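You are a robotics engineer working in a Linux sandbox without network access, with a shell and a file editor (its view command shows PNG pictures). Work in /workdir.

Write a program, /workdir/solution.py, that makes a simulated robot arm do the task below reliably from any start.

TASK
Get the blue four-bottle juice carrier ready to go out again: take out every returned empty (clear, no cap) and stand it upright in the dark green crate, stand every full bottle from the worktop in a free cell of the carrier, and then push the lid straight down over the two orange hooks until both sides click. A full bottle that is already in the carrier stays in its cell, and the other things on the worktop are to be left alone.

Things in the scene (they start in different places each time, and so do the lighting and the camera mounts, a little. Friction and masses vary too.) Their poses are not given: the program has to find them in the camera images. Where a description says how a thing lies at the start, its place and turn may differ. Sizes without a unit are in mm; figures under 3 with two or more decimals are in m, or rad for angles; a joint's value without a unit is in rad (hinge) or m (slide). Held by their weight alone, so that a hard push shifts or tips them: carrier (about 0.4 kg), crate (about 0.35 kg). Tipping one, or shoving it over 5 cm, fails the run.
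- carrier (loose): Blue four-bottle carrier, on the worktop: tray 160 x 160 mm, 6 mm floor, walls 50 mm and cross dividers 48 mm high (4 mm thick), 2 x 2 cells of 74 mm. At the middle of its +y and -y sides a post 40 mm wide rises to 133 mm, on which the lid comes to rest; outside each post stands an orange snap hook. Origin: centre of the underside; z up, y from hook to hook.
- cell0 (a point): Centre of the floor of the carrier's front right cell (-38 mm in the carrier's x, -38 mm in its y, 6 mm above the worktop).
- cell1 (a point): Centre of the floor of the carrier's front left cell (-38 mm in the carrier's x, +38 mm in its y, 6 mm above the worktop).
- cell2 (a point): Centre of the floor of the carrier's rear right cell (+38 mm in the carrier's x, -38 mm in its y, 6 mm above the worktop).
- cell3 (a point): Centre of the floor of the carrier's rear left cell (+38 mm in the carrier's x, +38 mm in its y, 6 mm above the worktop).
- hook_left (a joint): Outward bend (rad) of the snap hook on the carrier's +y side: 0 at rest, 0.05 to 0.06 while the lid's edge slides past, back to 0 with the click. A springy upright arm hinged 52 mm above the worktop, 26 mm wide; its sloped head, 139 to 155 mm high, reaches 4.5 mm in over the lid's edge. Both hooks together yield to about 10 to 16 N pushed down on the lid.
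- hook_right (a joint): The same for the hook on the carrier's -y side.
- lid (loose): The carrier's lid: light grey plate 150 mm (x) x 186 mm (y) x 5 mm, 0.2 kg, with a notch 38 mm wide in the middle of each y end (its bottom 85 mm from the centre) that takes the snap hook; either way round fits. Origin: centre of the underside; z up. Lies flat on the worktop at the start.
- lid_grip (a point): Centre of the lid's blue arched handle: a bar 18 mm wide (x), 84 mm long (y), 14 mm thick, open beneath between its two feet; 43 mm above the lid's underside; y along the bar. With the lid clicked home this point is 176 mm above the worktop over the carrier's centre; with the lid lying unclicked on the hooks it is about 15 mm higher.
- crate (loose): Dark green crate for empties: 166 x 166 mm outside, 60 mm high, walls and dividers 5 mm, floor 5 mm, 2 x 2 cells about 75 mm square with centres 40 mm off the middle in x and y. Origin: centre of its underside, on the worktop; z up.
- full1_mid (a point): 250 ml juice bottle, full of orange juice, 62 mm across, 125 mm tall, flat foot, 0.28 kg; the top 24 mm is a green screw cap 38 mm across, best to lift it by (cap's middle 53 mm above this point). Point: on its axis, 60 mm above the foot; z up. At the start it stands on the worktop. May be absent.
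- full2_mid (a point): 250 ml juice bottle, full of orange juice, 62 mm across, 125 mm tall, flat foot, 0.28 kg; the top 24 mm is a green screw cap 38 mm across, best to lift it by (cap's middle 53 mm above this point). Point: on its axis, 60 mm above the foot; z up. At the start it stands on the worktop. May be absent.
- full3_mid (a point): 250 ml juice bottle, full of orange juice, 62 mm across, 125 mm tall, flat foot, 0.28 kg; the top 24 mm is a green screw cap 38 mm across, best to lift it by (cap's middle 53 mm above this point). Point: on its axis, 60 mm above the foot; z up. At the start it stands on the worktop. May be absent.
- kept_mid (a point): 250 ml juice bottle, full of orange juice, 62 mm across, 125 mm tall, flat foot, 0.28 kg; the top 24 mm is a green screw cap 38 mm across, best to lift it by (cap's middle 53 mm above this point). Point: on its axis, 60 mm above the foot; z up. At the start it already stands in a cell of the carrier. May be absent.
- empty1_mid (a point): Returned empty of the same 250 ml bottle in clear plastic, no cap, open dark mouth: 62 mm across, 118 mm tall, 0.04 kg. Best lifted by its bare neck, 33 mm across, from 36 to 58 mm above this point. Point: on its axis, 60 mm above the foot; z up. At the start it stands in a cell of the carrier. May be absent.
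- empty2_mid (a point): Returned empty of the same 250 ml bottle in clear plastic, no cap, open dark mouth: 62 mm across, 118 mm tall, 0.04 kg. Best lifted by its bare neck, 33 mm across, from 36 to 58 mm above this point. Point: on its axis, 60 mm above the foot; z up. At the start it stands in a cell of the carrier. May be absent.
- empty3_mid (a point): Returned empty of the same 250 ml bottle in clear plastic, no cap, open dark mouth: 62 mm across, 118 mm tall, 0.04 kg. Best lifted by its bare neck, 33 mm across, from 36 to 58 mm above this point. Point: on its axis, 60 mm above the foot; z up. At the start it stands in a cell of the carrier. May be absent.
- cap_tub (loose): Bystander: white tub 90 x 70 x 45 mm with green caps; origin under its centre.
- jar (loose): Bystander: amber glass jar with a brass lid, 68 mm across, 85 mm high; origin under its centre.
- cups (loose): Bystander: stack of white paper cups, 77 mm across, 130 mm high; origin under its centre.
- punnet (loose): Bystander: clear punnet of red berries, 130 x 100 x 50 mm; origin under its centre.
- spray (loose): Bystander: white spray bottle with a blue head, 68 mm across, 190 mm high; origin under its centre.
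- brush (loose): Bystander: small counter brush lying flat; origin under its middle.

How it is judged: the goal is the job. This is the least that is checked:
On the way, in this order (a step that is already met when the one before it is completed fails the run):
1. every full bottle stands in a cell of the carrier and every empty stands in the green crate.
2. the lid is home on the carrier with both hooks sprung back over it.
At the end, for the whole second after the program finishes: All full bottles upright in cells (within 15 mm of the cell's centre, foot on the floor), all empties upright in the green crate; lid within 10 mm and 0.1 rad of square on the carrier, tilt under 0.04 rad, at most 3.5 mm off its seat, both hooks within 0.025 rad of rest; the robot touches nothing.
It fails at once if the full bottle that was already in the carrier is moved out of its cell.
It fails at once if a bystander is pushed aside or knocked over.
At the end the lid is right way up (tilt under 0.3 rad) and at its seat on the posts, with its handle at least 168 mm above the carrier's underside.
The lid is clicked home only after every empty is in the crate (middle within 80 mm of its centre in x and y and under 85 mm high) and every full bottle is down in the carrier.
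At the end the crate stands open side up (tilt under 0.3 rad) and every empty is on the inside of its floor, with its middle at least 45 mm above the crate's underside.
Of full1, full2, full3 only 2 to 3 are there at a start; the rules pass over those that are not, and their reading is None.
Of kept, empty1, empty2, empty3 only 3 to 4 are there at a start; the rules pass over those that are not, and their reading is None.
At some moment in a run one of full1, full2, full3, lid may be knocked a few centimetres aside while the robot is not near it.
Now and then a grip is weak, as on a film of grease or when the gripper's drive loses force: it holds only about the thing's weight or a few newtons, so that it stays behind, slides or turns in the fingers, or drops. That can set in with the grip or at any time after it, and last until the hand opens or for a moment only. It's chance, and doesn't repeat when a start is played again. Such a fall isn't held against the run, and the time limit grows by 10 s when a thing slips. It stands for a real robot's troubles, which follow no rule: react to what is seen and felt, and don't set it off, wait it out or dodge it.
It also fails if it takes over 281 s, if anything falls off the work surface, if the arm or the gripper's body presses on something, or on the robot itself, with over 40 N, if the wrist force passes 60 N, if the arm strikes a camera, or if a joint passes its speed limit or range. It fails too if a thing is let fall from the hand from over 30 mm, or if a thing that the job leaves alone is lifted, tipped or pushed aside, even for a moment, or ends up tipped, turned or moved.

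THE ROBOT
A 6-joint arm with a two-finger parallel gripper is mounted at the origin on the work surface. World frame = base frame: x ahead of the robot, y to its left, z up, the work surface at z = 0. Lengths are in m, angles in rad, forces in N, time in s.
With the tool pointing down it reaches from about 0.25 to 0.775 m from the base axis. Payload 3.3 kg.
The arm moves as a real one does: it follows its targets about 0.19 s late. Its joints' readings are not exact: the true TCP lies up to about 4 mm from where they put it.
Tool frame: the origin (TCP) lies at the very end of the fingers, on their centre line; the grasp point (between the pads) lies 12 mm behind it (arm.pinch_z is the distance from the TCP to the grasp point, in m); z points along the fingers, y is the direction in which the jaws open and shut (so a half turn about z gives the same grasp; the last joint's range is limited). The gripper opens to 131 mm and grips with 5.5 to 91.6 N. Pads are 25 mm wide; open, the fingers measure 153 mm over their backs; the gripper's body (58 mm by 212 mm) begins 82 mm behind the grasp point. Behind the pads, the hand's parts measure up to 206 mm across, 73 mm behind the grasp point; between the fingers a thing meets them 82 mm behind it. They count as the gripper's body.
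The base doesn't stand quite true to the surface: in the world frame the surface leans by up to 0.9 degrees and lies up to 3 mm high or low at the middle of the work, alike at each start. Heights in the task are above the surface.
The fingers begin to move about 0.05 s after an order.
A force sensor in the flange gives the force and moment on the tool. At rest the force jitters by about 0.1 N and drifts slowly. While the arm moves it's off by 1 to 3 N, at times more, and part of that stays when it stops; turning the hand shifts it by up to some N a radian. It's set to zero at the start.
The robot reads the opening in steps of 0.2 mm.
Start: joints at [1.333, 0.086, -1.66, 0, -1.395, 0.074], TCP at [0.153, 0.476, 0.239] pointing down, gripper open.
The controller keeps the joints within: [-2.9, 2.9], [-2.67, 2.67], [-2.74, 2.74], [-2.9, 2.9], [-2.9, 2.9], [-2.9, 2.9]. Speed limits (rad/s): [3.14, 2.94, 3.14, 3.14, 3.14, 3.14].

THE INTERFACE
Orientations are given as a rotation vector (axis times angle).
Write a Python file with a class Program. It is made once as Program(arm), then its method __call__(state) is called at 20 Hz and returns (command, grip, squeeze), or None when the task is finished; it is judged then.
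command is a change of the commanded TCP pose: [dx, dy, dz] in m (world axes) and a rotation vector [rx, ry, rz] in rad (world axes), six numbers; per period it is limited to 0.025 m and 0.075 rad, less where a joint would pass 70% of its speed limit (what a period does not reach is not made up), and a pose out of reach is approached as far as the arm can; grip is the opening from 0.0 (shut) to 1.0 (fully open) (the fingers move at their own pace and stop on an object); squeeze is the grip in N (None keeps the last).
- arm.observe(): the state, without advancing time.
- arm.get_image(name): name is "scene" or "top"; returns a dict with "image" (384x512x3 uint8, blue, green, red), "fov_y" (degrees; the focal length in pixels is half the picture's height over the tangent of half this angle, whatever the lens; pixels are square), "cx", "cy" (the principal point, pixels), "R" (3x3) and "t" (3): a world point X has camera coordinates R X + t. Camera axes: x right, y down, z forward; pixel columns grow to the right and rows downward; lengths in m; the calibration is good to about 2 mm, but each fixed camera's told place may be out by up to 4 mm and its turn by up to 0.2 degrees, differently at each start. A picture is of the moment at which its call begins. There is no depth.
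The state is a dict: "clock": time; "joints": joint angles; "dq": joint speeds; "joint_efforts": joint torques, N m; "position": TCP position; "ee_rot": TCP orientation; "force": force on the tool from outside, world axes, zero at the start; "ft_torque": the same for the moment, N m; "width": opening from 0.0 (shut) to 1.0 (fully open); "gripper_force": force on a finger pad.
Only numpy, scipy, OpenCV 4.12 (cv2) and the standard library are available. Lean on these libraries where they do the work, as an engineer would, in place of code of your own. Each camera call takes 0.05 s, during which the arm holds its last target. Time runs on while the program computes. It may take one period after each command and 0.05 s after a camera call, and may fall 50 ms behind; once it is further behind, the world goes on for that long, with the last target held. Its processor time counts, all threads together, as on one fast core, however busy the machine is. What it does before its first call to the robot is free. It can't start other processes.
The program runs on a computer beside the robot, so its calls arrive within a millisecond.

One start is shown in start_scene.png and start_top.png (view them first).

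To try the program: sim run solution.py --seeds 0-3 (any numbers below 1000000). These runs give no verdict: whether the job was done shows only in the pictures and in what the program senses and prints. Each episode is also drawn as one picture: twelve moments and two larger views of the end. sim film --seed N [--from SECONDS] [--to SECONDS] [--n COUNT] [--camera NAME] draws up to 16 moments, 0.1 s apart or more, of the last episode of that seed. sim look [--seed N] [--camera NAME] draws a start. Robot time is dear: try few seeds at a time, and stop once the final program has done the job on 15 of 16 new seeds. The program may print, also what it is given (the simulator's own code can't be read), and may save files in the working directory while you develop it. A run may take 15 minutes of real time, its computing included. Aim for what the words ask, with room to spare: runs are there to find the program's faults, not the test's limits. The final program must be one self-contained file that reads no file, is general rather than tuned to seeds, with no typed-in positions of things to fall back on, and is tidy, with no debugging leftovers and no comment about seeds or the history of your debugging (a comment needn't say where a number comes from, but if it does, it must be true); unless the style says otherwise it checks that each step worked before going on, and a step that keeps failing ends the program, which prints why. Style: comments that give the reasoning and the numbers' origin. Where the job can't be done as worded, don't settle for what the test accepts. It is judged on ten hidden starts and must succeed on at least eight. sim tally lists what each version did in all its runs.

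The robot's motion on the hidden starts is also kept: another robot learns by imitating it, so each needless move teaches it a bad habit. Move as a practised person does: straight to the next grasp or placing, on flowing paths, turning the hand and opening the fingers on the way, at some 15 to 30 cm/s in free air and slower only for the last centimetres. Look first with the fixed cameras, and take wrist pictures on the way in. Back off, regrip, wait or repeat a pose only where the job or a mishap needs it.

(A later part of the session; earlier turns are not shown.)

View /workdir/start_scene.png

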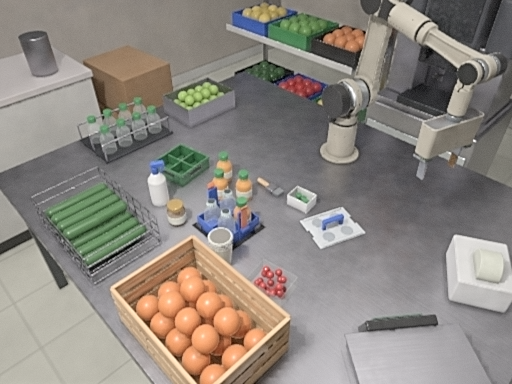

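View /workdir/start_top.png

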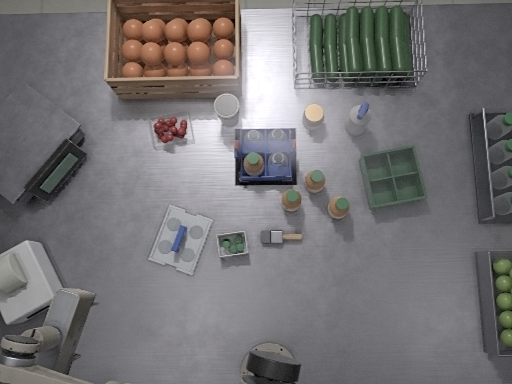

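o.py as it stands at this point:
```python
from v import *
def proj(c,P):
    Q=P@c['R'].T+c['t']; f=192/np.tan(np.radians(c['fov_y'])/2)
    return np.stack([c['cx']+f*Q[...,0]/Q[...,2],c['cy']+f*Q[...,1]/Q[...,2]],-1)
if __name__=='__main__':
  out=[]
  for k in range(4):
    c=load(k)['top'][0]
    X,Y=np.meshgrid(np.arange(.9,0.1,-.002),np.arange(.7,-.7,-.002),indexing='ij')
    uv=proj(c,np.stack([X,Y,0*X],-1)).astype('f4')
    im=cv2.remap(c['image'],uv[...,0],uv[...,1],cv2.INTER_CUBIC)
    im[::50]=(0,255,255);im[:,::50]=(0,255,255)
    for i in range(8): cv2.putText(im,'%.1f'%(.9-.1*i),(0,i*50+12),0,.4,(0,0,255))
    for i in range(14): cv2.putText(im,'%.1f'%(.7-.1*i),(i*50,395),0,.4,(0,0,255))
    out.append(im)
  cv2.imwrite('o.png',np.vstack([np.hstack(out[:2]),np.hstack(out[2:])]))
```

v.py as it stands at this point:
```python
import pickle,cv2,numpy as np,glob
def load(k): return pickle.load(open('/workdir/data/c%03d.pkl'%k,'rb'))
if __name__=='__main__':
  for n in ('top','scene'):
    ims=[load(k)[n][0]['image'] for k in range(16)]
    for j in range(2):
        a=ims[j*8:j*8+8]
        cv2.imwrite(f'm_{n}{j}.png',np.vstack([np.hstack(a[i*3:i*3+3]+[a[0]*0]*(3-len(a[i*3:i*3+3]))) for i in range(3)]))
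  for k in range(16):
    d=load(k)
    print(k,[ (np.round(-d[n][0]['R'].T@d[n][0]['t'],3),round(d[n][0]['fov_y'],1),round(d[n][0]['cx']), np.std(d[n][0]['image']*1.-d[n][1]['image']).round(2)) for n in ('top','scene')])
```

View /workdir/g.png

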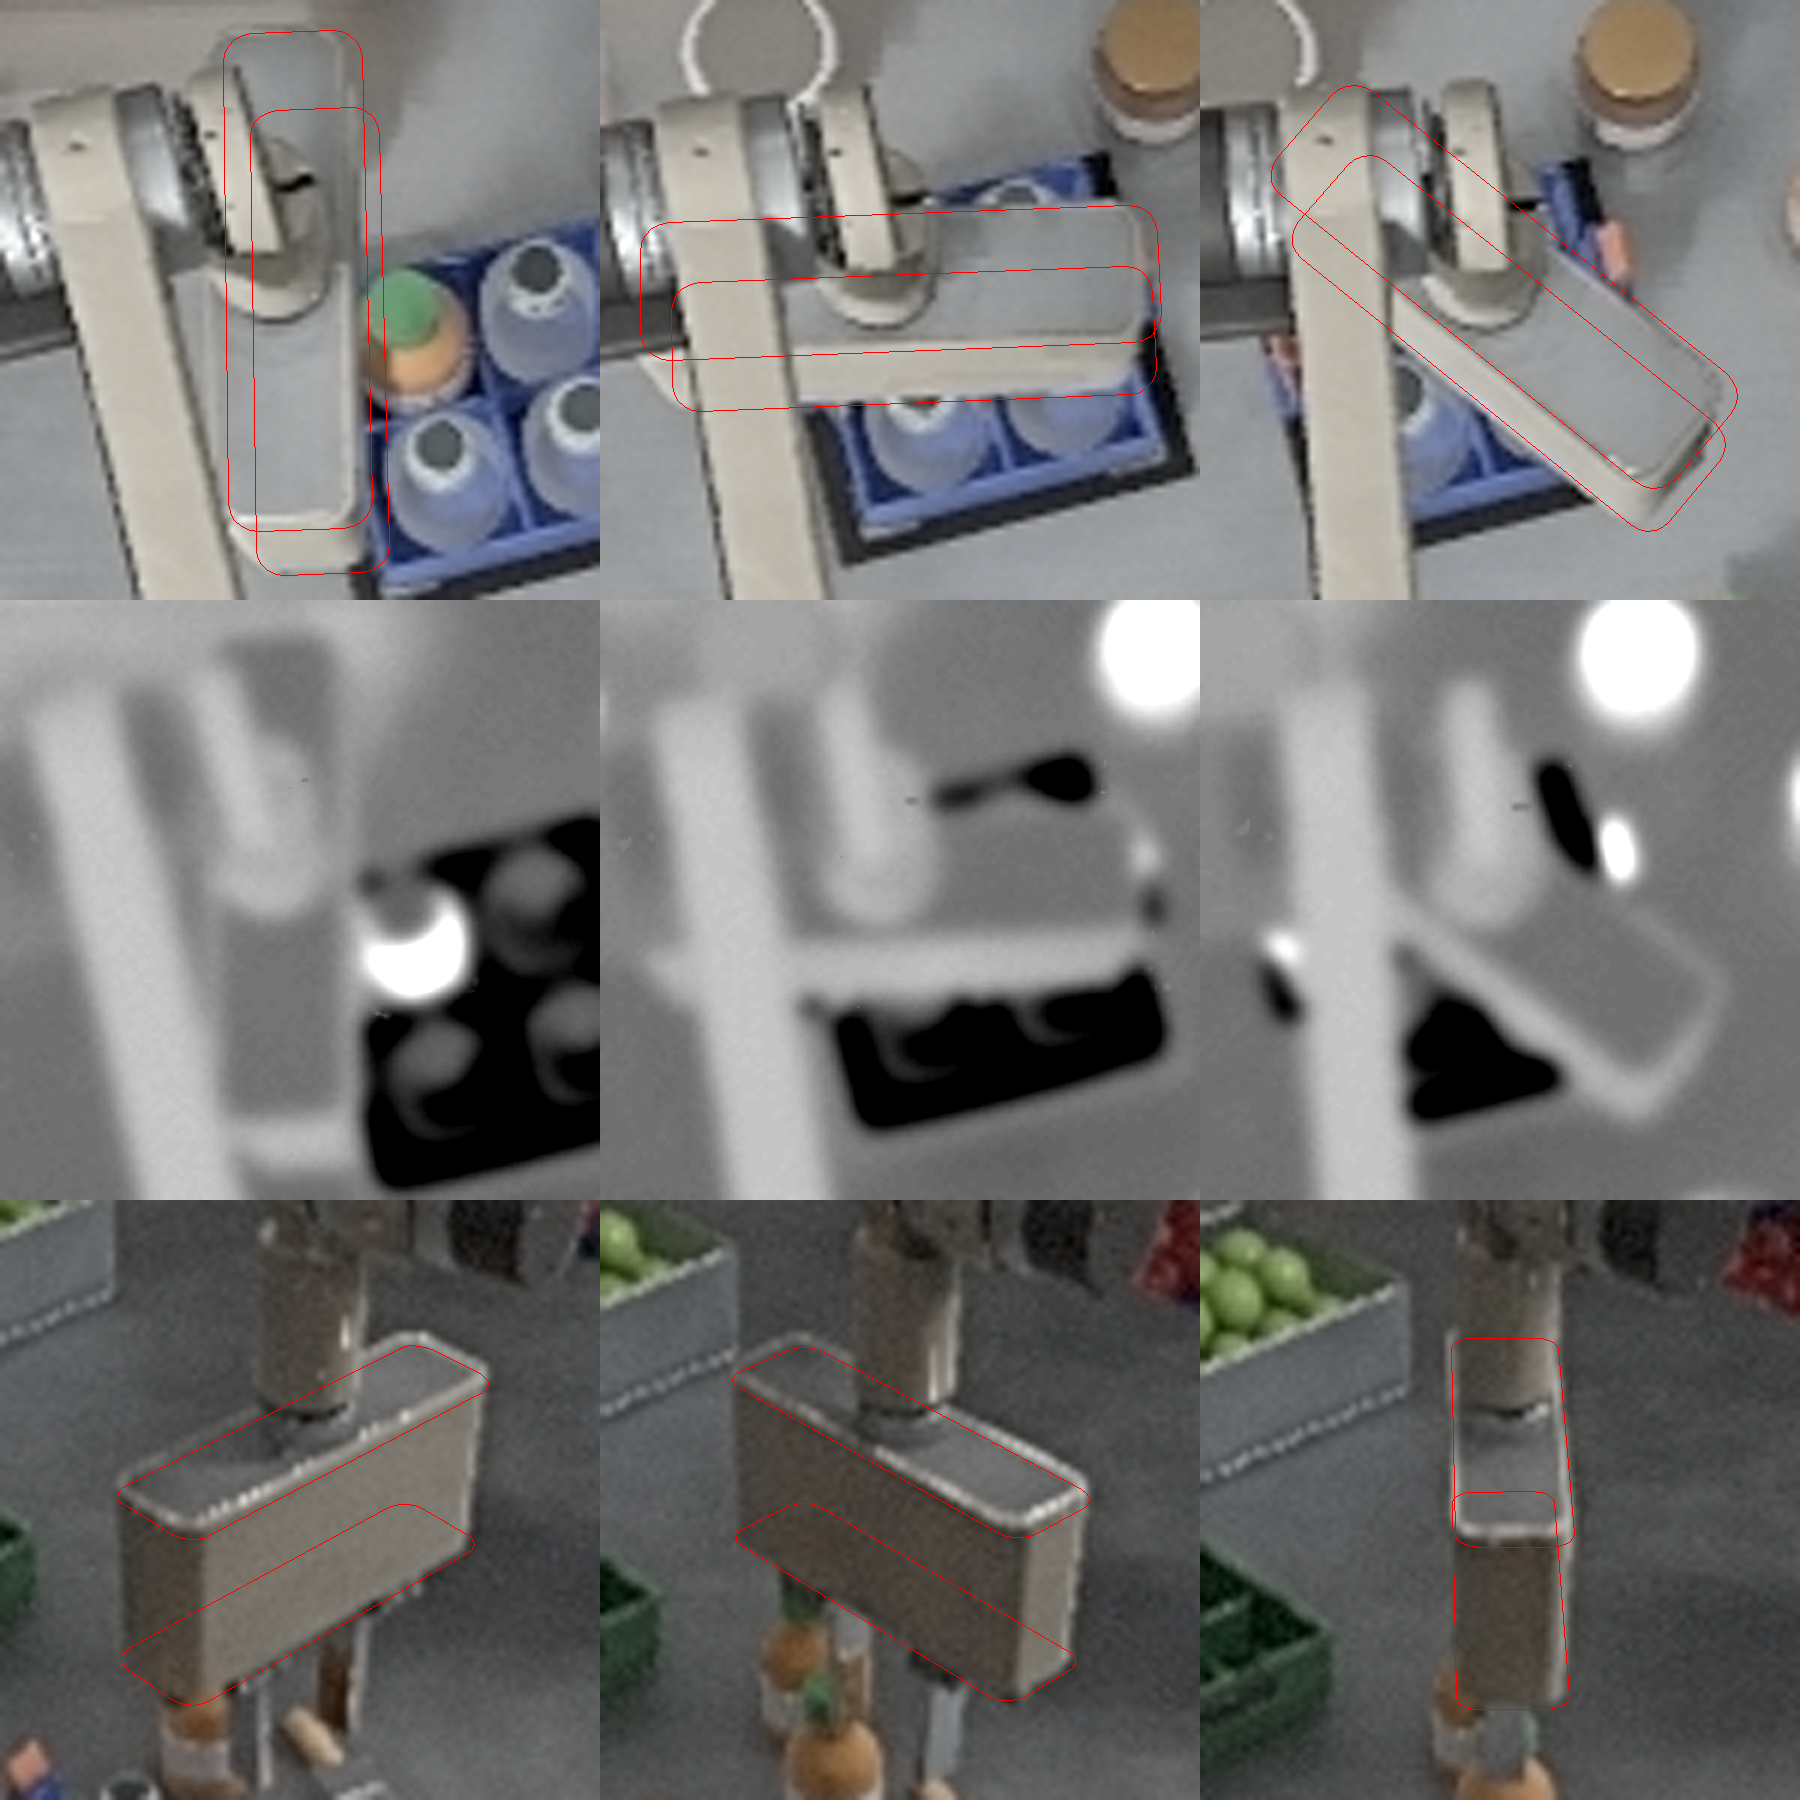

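```bash
cd /workdir; cat > a3.py <<'E'
import pickle,numpy as np,cv2,sys
from scipy.spatial.transform import Rotation as Ro
from o import proj
np.set_printoptions(precision=2,suppress=True,linewidth=170)
def outline(a,b,r,step=.004):
    P=[];N=[]
    for s in (1,-1):
        for y in np.arange(-(b-r),b-r+1e-6,step): P.append((s*a,y));N.append((s,0))
        for x in np.linspace(-(a-r),a-r,9): P.append((x,s*b));N.append((0,s))
    for k,(sx,sy) in enumerate([(1,1),(-1,1),(-1,-1),(1,-1)]):
        for t in np.linspace(0,np.pi/2,6)[1:-1]+k*np.pi/2:
            P.append((sx*(a-r)+r*np.cos(t),sy*(b-r)+r*np.sin(t)));N.append((np.cos(t),np.sin(t)))
    return np.c_[P,np.zeros(len(P))],np.c_[N,np.zeros(len(P))]
S=np.arange(-8,8.01,.25)
def prof(c,ch,P,N):
    uv=proj(c,P); T=np.cross(N,[0,0,1.]); t=proj(c,P+T*1e-3)-uv; n=np.c_[t[:,1],-t[:,0]]; n/=np.linalg.norm(n,axis=1)[:,None]
    n*=np.sign(np.sum(n*(proj(c,P+N*1e-3)-uv),1))[:,None]
    g=(uv[:,None]+n[:,None]*S[None,:,None]).astype('f4')
    return cv2.remap(ch,g[...,0],g[...,1],cv2.INTER_CUBIC),n
if __name__=='__main__':
  rows=[]
  for seed in (0,1,3):
    log,pics=pickle.load(open('exp/e%d.pkl'%seed,'rb'))
    for name in ('top','scene'):
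      row=[]
      for t,m,st,c in [p for p in pics if p[1]==name and p[0]!='low']:
        R=Ro.from_rotvec(st['ee_rot']); C=-c['R'].T@c['t']; im=c['image'].astype('f4'); L=im@np.float32([.114,.587,.299]); 
        P,N=outline(.029,.106,.012); Nw=R.apply(N); W=lambda P,z:R.apply(P-[0,0,z])+st['position']
        front=np.sum(Nw*(C-W(P,.19)),1)>0
        G=np.arange(-5,5.01,.25); D=np.stack(np.meshgrid(G,G),-1).reshape(-1,2); sc=0
        for Pw,Nn in [(W(P-N*.004,.194),Nw),(W(P,.192)[~front],Nw[~front]),(W(P,.0935)[front],Nw[front])]:
            p,n=prof(c,L,Pw,Nn); g=np.abs(np.gradient(p,axis=1))*4; g=g/(g+10)
            idx=np.clip(np.round((D@n.T+8)*4).astype(int),0,len(S)-1)
            sc=sc+g[np.arange(len(n))[None],idx].sum(1)
        sc=sc.reshape(len(G),-1); row.append(cv2.resize(((sc-sc.min())/np.ptp(sc))**2*255,(123,123)))
        print(seed,name,t,st['position'],D[sc.argmax()])
      rows.append(np.hstack(row))
  cv2.imwrite('g.png',np.vstack(rows))
E
python3 a3.py
```

View /workdir/g.png

```text
0 top start [0.15 0.48 0.24] [-3.75 -1.75]
0 top move [0.32 0.4  0.24] [-2.75 -2.5 ]
0 top still [0.45 0.35 0.24] [-2.5  -3.75]
0 top move [0.52 0.22 0.23] [-1.25 -3.75]
0 top still [0.58 0.1  0.22] [-1.   -3.25]
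0 top move [0.57 0.07 0.22] [-0.25 -3.75]
0 top still [0.55 0.05 0.22] [-1.75 -3.25]
0 top move [0.55 0.03 0.22] [-0.5  -3.75]
0 top still [0.55 0.   0.22] [-0.5  -3.25]
0 top move [ 0.52 -0.09  0.22] [-0.25 -3.5 ]
0 top still [ 0.5  -0.15  0.22] [ 0.   -3.25]
0 top move [ 0.48 -0.27  0.22] [ 0.25 -2.25]
0 top still [ 0.45 -0.4   0.22] [ 1.5  -2.75]
0 scene start [0.15 0.48 0.24] [ 2.  -3.5]
0 scene move [0.33 0.4  0.24] [ 1.75 -3.  ]
0 scene still [0.45 0.35 0.24] [ 2.25 -3.75]
0 scene move [0.52 0.21 0.23] [ 0.5 -3. ]
0 scene still [0.58 0.1  0.22] [ 0. -3.]
0 scene move [0.56 0.07 0.22] [ 0.5  -2.75]
0 scene still [0.55 0.05 0.22] [ 0.5  -4.75]
0 scene move [0.55 0.03 0.22] [ 0.5  -4.25]
0 scene still [0.55 0.   0.22] [ 0.5 -2.5]
0 scene move [ 0.52 -0.09  0.22] [-0.5 -3. ]
0 scene still [ 0.5  -0.15  0.22] [-0.25 -3.5 ]
0 scene move [ 0.47 -0.29  0.22] [ 0.5  -3.75]
0 scene still [ 0.45 -0.4   0.22] [-0.25 -2.5 ]
1 top start [0.15 0.48 0.24] [-3.25 -5.  ]
1 top move [0.32 0.4  0.24] [-4.75  0.  ]
1 top still [0.45 0.35 0.24] [-5.    1.25]
1 top move [0.52 0.22 0.23] [-3.25 -2.25]
1 top still [0.58 0.1  0.22] [-3. -1.]
1 top move [0.57 0.07 0.22] [-3.25  0.75]
1 top still [0.55 0.05 0.22] [-1. -1.]
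1 top move [0.55 0.03 0.22] [-1.5  -0.75]
1 top still [0.55 0.   0.22] [-2.25 -1.  ]
1 top move [ 0.52 -0.09  0.22] [-2.25 -0.5 ]
1 top still [ 0.5  -0.15  0.22] [-2.75  0.  ]
1 top move [ 0.48 -0.27  0.22] [-2.25  0.  ]
1 top still [ 0.45 -0.4   0.22] [-1.25  0.  ]
1 scene start [0.15 0.48 0.24] [ 1.   -1.75]
1 scene move [0.33 0.4  0.24] [ 2.   -0.75]
1 scene still [0.45 0.35 0.24] [ 1.25 -0.5 ]
1 scene move [0.52 0.21 0.23] [ 0.75 -1.  ]
1 scene still [0.58 0.1  0.22] [-1.25  0.  ]
1 scene move [0.56 0.07 0.22] [-1.25  0.  ]
1 scene still [0.55 0.05 0.22] [-0.5  0. ]
1 scene move [0.55 0.03 0.22] [-1.   -1.75]
1 scene still [0.55 0.   0.22] [-0.25 -0.25]
1 scene move [ 0.52 -0.09  0.22] [-0.5  0. ]
1 scene still [ 0.5  -0.15  0.22] [-1.  0.]
1 scene move [ 0.47 -0.29  0.22] [-1.    0.25]
1 scene still [ 0.45 -0.4   0.22] [-1.75  0.  ]
3 top start [0.15 0.48 0.24] [-2.  -0.5]
3 top move [0.32 0.4  0.24] [-1.   -0.75]
3 top still [0.45 0.35 0.24] [-0.75 -1.75]
3 top move [0.52 0.22 0.23] [-0.25 -3.  ]
3 top still [0.58 0.1  0.22] [ 0.5  -2.75]
3 top move [0.57 0.07 0.22] [ 0.25 -1.75]
3 top still [0.55 0.05 0.22] [ 1.5  -2.25]
3 top move [0.55 0.03 0.22] [ 2.75 -2.25]
3 top still [0.55 0.   0.22] [ 1.25 -3.5 ]
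3 top move [ 0.52 -0.09  0.22] [ 1.75 -2.25]
3 top still [ 0.5  -0.15  0.22] [ 2.   -2.25]
3 top move [ 0.48 -0.27  0.22] [ 2.   -1.25]
3 top still [ 0.45 -0.4   0.22] [ 3.   -1.75]
3 scene start [0.15 0.48 0.24] [ 0.75 -1.25]
3 scene move [0.33 0.4  0.24] [ 0.5 -1.5]
3 scene still [0.45 0.35 0.24] [ 0.  -1.5]
3 scene move [0.52 0.21 0.23] [ 0.5 -2. ]
3 scene still [0.58 0.1  0.22] [ 0.25 -2.  ]
3 scene move [0.56 0.07 0.22] [-1.25 -1.75]
3 scene still [0.55 0.05 0.22] [-0.75 -1.5 ]
3 scene move [0.55 0.03 0.22] [-1.25 -2.75]
3 scene still [0.55 0.   0.22] [-0.75 -2.5 ]
3 scene move [ 0.52 -0.09  0.22] [-0.75 -1.5 ]
3 scene still [ 0.5  -0.15  0.22] [-1.25 -1.75]
3 scene move [ 0.47 -0.29  0.22] [-1. -2.]
3 scene still [ 0.45 -0.4   0.22] [-1.25 -1.75]
[ WARN:0@1.077] global loadsave.cpp:1063 imwrite_ Unsupported depth image for selected encoder is fallbacked to CV_8U.
```

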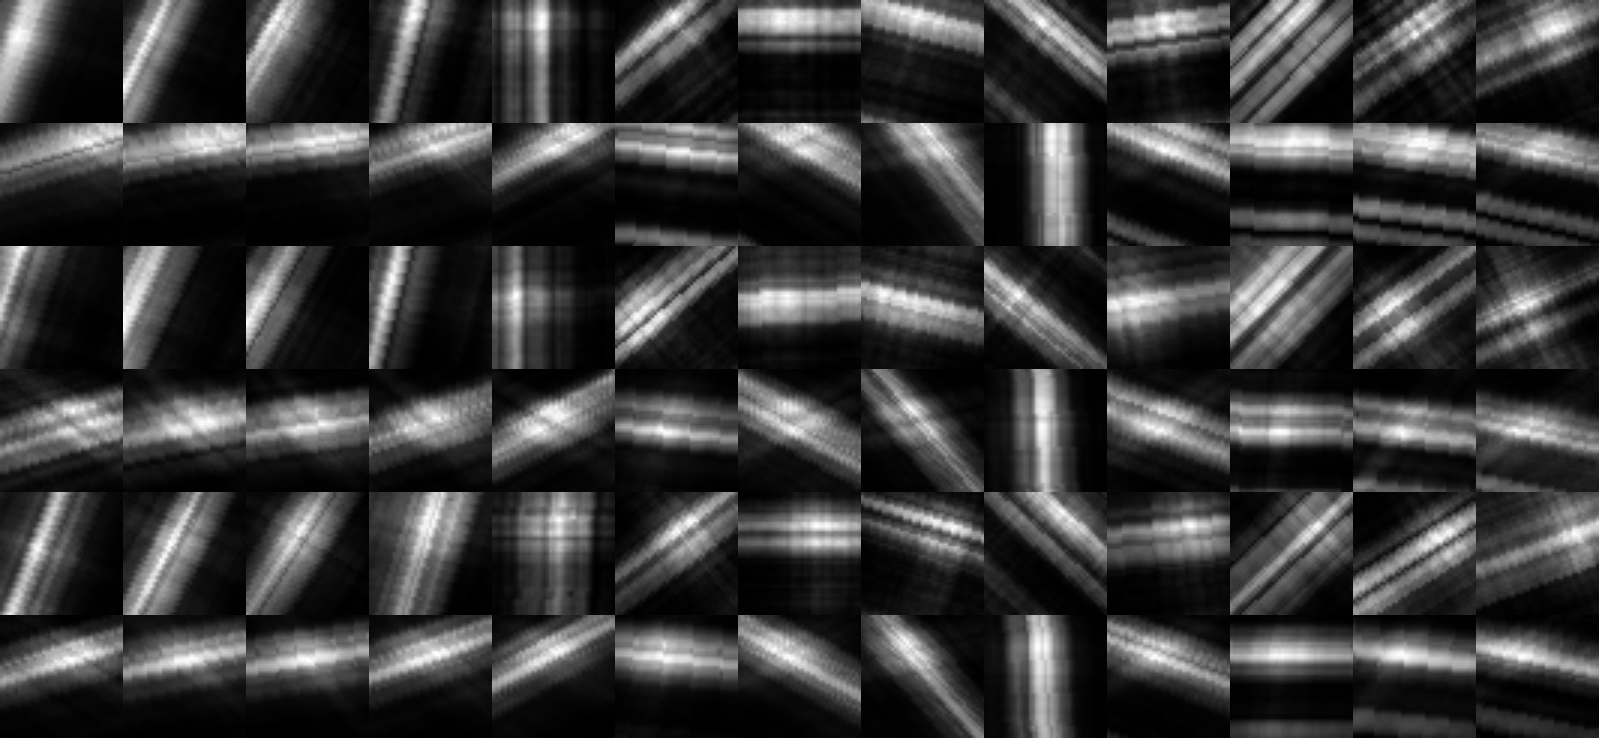

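```bash
cd /workdir; cat > a4.py <<'E'
from v import *
from o import proj
from scipy.optimize import least_squares
# table edges: sample along world line, find edge offset
for name,A,B in [('top',(1.15,.75),(1.15,-.75)),('scene',(1.15,.75),(1.15,-.9))]:
  out=[]
  for k in range(16):
    d=load(k); c=d[name][0]; im=np.mean([x['image'] for x in d[name]],0).astype('f4')
    X,Y=np.meshgrid(np.arange(1.28,1.08,-.002),np.arange(1.0,-1.0,-.004),indexing='ij')
    uv=proj(c,np.stack([X,Y,0*X],-1)).astype('f4')
    out.append(cv2.remap(im,uv[...,0],uv[...,1],cv2.INTER_CUBIC))
  o=np.vstack([np.hstack(out[i:i+3]) for i in range(0,15,3)]); o[::25,::4]=255
  cv2.imwrite('t_%s.png'%name,(o*1.4).clip(0,255).astype('u1'))
cv2.imwrite('g.png',np.vstack([cv2.imread('t_top.png'),cv2.imread('t_scene.png')]))
E
python3 a4.py
```

View /workdir/g.png

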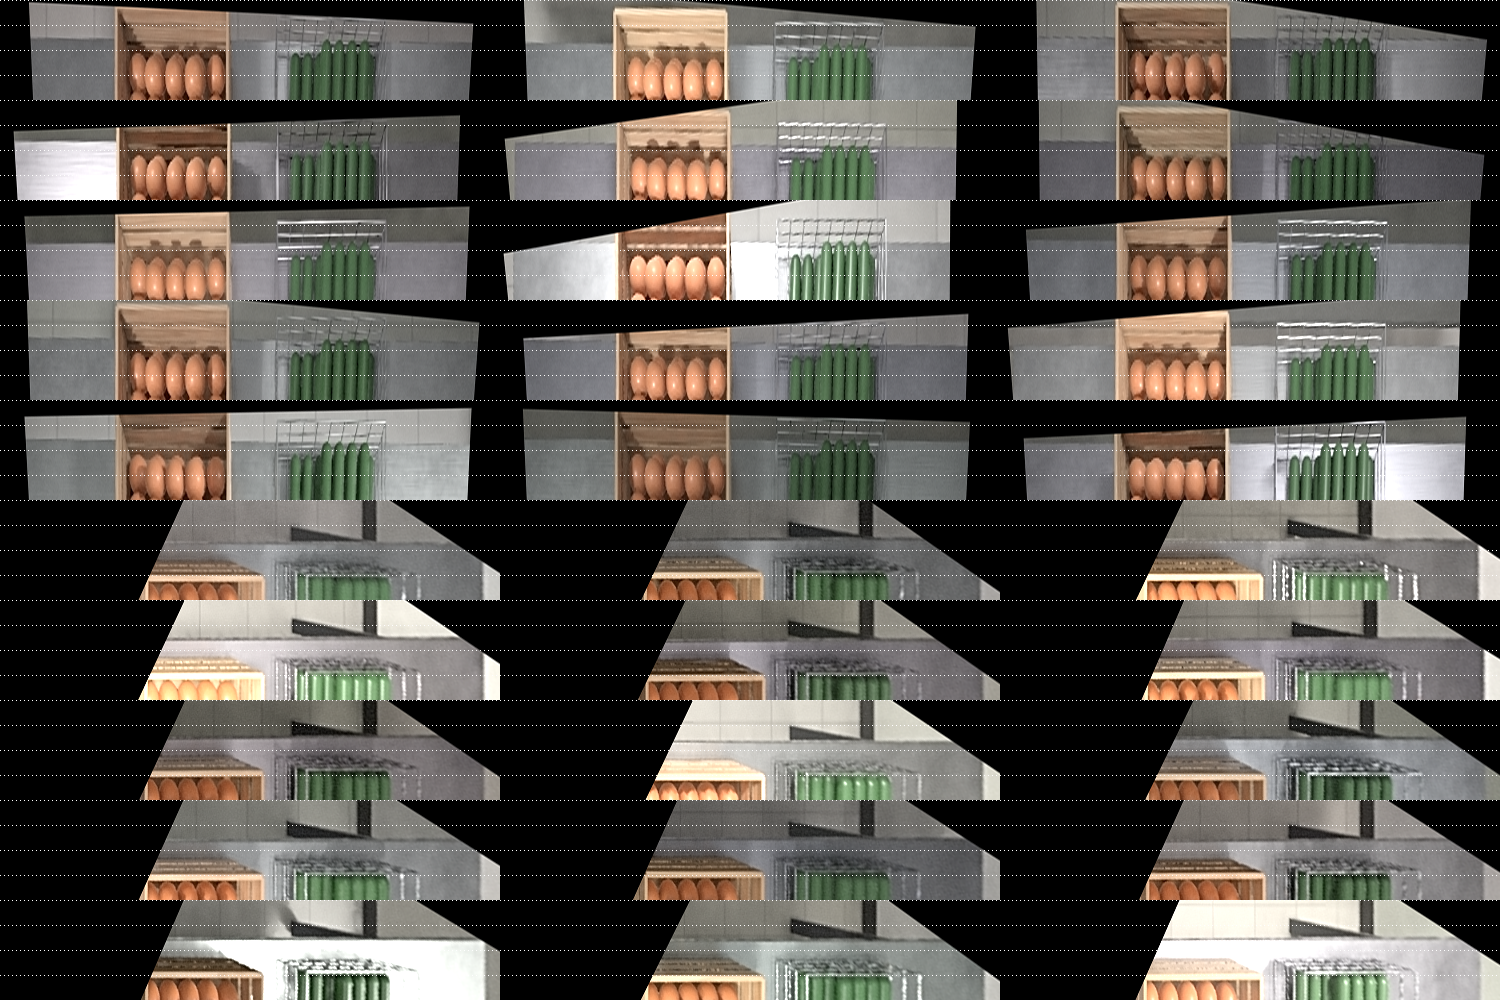

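```bash
cd /workdir; cat > a5.py <<'E'
from a3 import *
from scipy.optimize import least_squares
import sys
# chroma render-and-compare test
def body(a,b,r,z):
    t=np.linspace(0,np.pi/2,4)
    return np.vstack([np.c_[sx*(a-r)+r*np.cos(t+k*np.pi/2),sy*(b-r)+r*np.sin(t+k*np.pi/2),0*t-z] for k,(sx,sy) in enumerate([(1,1),(-1,1),(-1,-1),(1,-1)])])
def sdf(poly,X):
    h=cv2.convexHull(poly.astype('f4'))[:,0]; e=np.roll(h,-1,0)-h; n=np.c_[e[:,1],-e[:,0]]; n/=np.linalg.norm(n,axis=1)[:,None]
    n*=np.sign(np.sum(n*(h-h.mean(0)),1))[:,None]
    return (X@n.T-np.sum(n*h,1)).max(-1)
def cover(poly,X): return np.clip(.5-sdf(poly,X),0,1)
def ycc(im):
    im=im.astype('f4'); Y=im@np.float32([.114,.587,.299]); return Y,im[...,2]-im[...,0],im[...,1]-(im[...,0]+im[...,2])/2
def fit(c,st,ref,g,name,shift=None,show=False):
    a,b,ins,h,hb,sig,rad=g
    R=Ro.from_rotvec(st['ee_rot']); p=st['position']; W=lambda P:proj(c,R.apply(P)+p)
    sil=W(np.vstack([body(a,b,.012,h-.002),body(a,b,.012,hb)])); top=W(body(a-ins,b-ins,.009,h))
    lo=np.maximum(sil.min(0).astype(int)-9,0); hi=np.minimum(sil.max(0).astype(int)+10,[512,384])
    X=np.stack(np.meshgrid(np.arange(lo[0],hi[0]),np.arange(lo[1],hi[1])),-1).astype('f4'); sl=np.s_[lo[1]:hi[1],lo[0]:hi[0]]
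    Y,C,_=ycc(c['image'][sl]); Y0,C0,G0=ycc(ref[sl]); B=lambda x:cv2.GaussianBlur(x.astype('f4'),(0,0),sig)
    k0=C0/(B(Y0)+5); kt=np.median(k0)
    q=st['joints'][0]; er=np.array([np.cos(q),np.sin(q),0]); et=np.array([-er[1],er[0],0]); ez=np.array([0,0,1.])
    t=np.linspace(0,2*np.pi,10)[:,None]; ring=np.cos(t)*er+np.sin(t)*et
    occ=sdf(proj(c,np.vstack([p+ez*.19+.034*ring,p+ez*.4+.045*ring])),X)<3
    if name=='top': occ|=sdf(proj(c,np.array([p+ez*.36+er*i+et*j for i in (-.4,.05) for j in (.035,.085)])),X)<4; occ|=sdf(proj(c,np.array([p+ez*.36+er*i+et*j for i in (-.055,.05) for j in (0,.16)])),X)<4
    col=cv2.dilate((np.hypot(k0-kt,G0/(B(Y0)+5)-np.median(G0/(B(Y0)+5)))>.08).astype('u1'),np.ones((3,3)))>0
    def res(d):
        s=cover(sil+d[:2],X); tp=cover(top+d[:2],X)
        pred=B(Y*(d[2]*(s-tp)+d[3]*tp+d[4]*(1-s)))
        return (C-pred)/(B(Y)+10)
    d=np.array([0,0,kt+.16,kt,kt]) if shift is None else np.r_[shift,kt+.16,kt,kt]
    for it in range(2):
        D=sdf(sil+d[:2],X); w=~occ&(D<4)&~(col&(D>-2.5))
        r=least_squares(lambda d:res(d)[w],d,loss='cauchy',f_scale=.012,diff_step=None,x_scale=[1,1,.02,.02,.02],jac=lambda d:np.stack([(res(d+e)-res(d-e))[w]/(2*e.sum()) for e in np.diag([.2,.2,.01,.01,.01])],1),max_nfev=12,xtol=1e-3); d=r.x
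    if show: return d,r,np.hstack([128+C/(B(Y)+10)*500,np.where(w,128+res(d)*1500,0)])
    return d,r
def data():
  for seed in (0,1,3):
    log,pics=pickle.load(open('exp/e%d.pkl'%seed,'rb'))
    for name in ('top','scene'):
      P=[p for p in pics if p[1]==name and p[0]!='low']
      for t,m,st,c in P[1:]: yield seed,name,t,st,c,P[0][3]['image']
if __name__=='__main__':
  ims=[]
  for seed,name,t,st,c,ref in data():
    d,r,im=fit(c,st,ref,(.029,.106,.004,.196,.0935,1.3,0),name,show=True)
    print(seed,name,t,st['position'],d,round(r.cost/len(r.fun)*1e5,1))
    z=np.zeros((125,250)); z[:im.shape[0],:min(250,im.shape[1])]=im[:125,:250]; ims.append(z)
  cv2.imwrite('g.png',np.vstack([np.hstack(ims[i:i+6]) for i in range(0,72,6)]).clip(0,255).astype('u1'))
E
python3 a5.py
```

View /workdir/g.png

```text
0 top move [0.32 0.4  0.24] [-3.02 -2.51  0.11 -0.03 -0.02] 3.5
0 top still [0.45 0.35 0.24] [-2.22 -2.97  0.11 -0.03 -0.02] 3.7
0 top move [0.52 0.22 0.23] [-1.49 -3.02  0.1  -0.03 -0.02] 3.8
0 top still [0.58 0.1  0.22] [-0.61 -3.47  0.07 -0.02 -0.02] 3.3
0 top move [0.57 0.07 0.22] [-0.76 -3.38  0.09 -0.03 -0.02] 2.5
0 top still [0.55 0.05 0.22] [-0.81 -3.36  0.08 -0.03 -0.01] 1.8
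0 top move [0.55 0.03 0.22] [-0.49 -3.37  0.08 -0.03 -0.01] 1.7
0 top still [0.55 0.   0.22] [-0.21 -3.56  0.07 -0.03 -0.02] 1.6
0 top move [ 0.52 -0.09  0.22] [-0.34 -3.06  0.08 -0.03 -0.02] 1.7
0 top still [ 0.5  -0.15  0.22] [ 0.89 -3.75  0.05 -0.02 -0.02] 2.4
0 top move [ 0.48 -0.27  0.22] [-1.98 -0.26  0.04 -0.01 -0.02] 0.7
0 top still [ 0.45 -0.4   0.22] [-0.96 -1.61  0.03 -0.02 -0.01] 0.3
0 scene move [0.33 0.4  0.24] [ 1.46 -3.42  0.11  0.01 -0.01] 5.3
0 scene still [0.45 0.35 0.24] [ 1.15 -3.12  0.11 -0.01 -0.02] 4.5
0 scene move [0.52 0.21 0.23] [ 1.06 -3.16  0.1  -0.02 -0.01] 4.6
0 scene still [0.58 0.1  0.22] [ 0.68 -3.03  0.1  -0.01 -0.01] 4.7
0 scene move [0.56 0.07 0.22] [ 0.76 -2.77  0.16 -0.01 -0.02] 5.8
0 scene still [0.55 0.05 0.22] [ 1.39 -2.48  0.17 -0.01 -0.02] 8.8
0 scene move [0.55 0.03 0.22] [ 0.99 -2.95  0.12 -0.01 -0.02] 8.6
0 scene still [0.55 0.   0.22] [ 0.87 -3.06  0.13 -0.01 -0.02] 4.6
0 scene move [ 0.52 -0.09  0.22] [ 1.3  -2.85  0.17 -0.01 -0.02] 7.8
0 scene still [ 0.5  -0.15  0.22] [ 1.15 -2.68  0.12  0.01 -0.02] 3.1
0 scene move [ 0.47 -0.29  0.22] [-0.05 -3.08  0.13  0.01  0.  ] 6.0
0 scene still [ 0.45 -0.4   0.22] [-0.58 -2.29  0.14  0.02  0.06] 5.1
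1 top move [0.32 0.4  0.24] [-4.79  0.52  0.05 -0.02 -0.02] 2.4
1 top still [0.45 0.35 0.24] [-4.52  0.26  0.06 -0.02 -0.02] 2.2
1 top move [0.52 0.22 0.23] [-3.85 -0.39  0.05 -0.02 -0.02] 3.2
1 top still [0.58 0.1  0.22] [-2.65 -0.46  0.07 -0.02 -0.02] 2.2
1 top move [0.57 0.07 0.22] [-3.   -0.35  0.06 -0.02 -0.01] 1.7
1 top still [0.55 0.05 0.22] [-3.62 -0.42  0.07 -0.03 -0.03] 1.7
1 top move [0.55 0.03 0.22] [-2.58 -0.59  0.06 -0.03 -0.02] 1.7
1 top still [0.55 0.   0.22] [-2.52 -0.77  0.06 -0.02 -0.03] 1.2
1 top move [ 0.52 -0.09  0.22] [-2.89 -0.32  0.07 -0.03 -0.02] 1.9
1 top still [ 0.5  -0.15  0.22] [-0.98 -1.42  0.03 -0.02 -0.02] 1.4
1 top move [ 0.48 -0.27  0.22] [ 0.9  -1.83  0.04 -0.02 -0.02] 0.5
1 top still [ 0.45 -0.4   0.22] [ 4.5  -4.31  0.02 -0.03 -0.03] 0.1
1 scene move [0.33 0.4  0.24] [ 0.6  -0.39  0.15  0.01 -0.01] 6.5
1 scene still [0.45 0.35 0.24] [-0.63 -0.18  0.17  0.   -0.01] 6.8
1 scene move [0.52 0.21 0.23] [-0.37 -0.27  0.13 -0.   -0.  ] 6.3
1 scene still [0.58 0.1  0.22] [-0.27 -0.18  0.13  0.   -0.01] 7.4
1 scene move [0.56 0.07 0.22] [ 0.15  0.15  0.23  0.   -0.02] 9.5
1 scene still [0.55 0.05 0.22] [ 0.43  0.6   0.21  0.   -0.02] 9.1
1 scene move [0.55 0.03 0.22] [-0.18  0.1   0.17  0.   -0.02] 6.8
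1 scene still [0.55 0.   0.22] [-0.7   0.17  0.22 -0.   -0.02] 8.9
1 scene move [ 0.52 -0.09  0.22] [ 0.6   0.61  0.19  0.01 -0.02] 9.4
1 scene still [ 0.5  -0.15  0.22] [-0.73  0.03  0.2   0.01 -0.01] 6.0
1 scene move [ 0.47 -0.29  0.22] [0.36 0.54 0.19 0.02 0.08] 6.1
1 scene still [ 0.45 -0.4   0.22] [-0.11  0.38  0.18  0.03  0.08] 5.8
3 top move [0.32 0.4  0.24] [-0.88 -0.98  0.11 -0.03 -0.01] 4.1
3 top still [0.45 0.35 0.24] [-0.64 -1.68  0.11 -0.03 -0.01] 4.0
3 top move [0.52 0.22 0.23] [ 0.59 -3.07  0.09 -0.03 -0.01] 4.6
3 top still [0.58 0.1  0.22] [ 1.31 -2.37  0.06 -0.03  0.  ] 4.2
3 top move [0.57 0.07 0.22] [ 0.78 -1.87  0.09 -0.03 -0.  ] 3.2
3 top still [0.55 0.05 0.22] [ 1.09 -1.88  0.09 -0.03  0.  ] 2.8
3 top move [0.55 0.03 0.22] [ 1.22 -1.86  0.1  -0.03 -0.  ] 2.1
3 top still [0.55 0.   0.22] [ 1.49 -2.05  0.08 -0.03  0.  ] 2.6
3 top move [ 0.52 -0.09  0.22] [ 1.7  -1.8   0.1  -0.03 -0.  ] 3.2
3 top still [ 0.5  -0.15  0.22] [-7.09  7.11  0.07 -0.02  0.01] 2.3
3 top move [ 0.48 -0.27  0.22] [ 4.42 -2.54  0.04 -0.02 -0.01] 1.4
3 top still [ 0.45 -0.4   0.22] [ 4.69 -0.81  0.05  0.01 -0.  ] 1.5
3 scene move [0.33 0.4  0.24] [-0.33 -1.36  0.14  0.04  0.06] 3.1
3 scene still [0.45 0.35 0.24] [-0.79 -1.2   0.14  0.02  0.06] 3.2
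3 scene move [0.52 0.21 0.23] [-0.67 -1.27  0.14  0.02  0.06] 2.8
3 scene still [0.58 0.1  0.22] [-0.99 -1.38  0.14  0.02  0.05] 3.1
3 scene move [0.56 0.07 0.22] [-0.81 -1.26  0.14  0.03  0.05] 1.9
3 scene still [0.55 0.05 0.22] [-1.11 -1.27  0.15  0.03  0.05] 3.6
3 scene move [0.55 0.03 0.22] [-0.91 -1.53  0.15  0.03  0.05] 4.9
3 scene still [0.55 0.   0.22] [-1.13 -1.57  0.14  0.03  0.05] 2.6
3 scene move [ 0.52 -0.09  0.22] [-0.59 -1.3   0.15  0.04  0.04] 3.1
3 scene still [ 0.5  -0.15  0.22] [-1.   -1.41  0.14  0.04  0.05] 2.1
3 scene move [ 0.47 -0.29  0.22] [-2.43 -1.94  0.14  0.05  0.06] 2.7
3 scene still [ 0.45 -0.4   0.22] [-1.34 -1.46  0.15  0.05  0.09] 2.0
```

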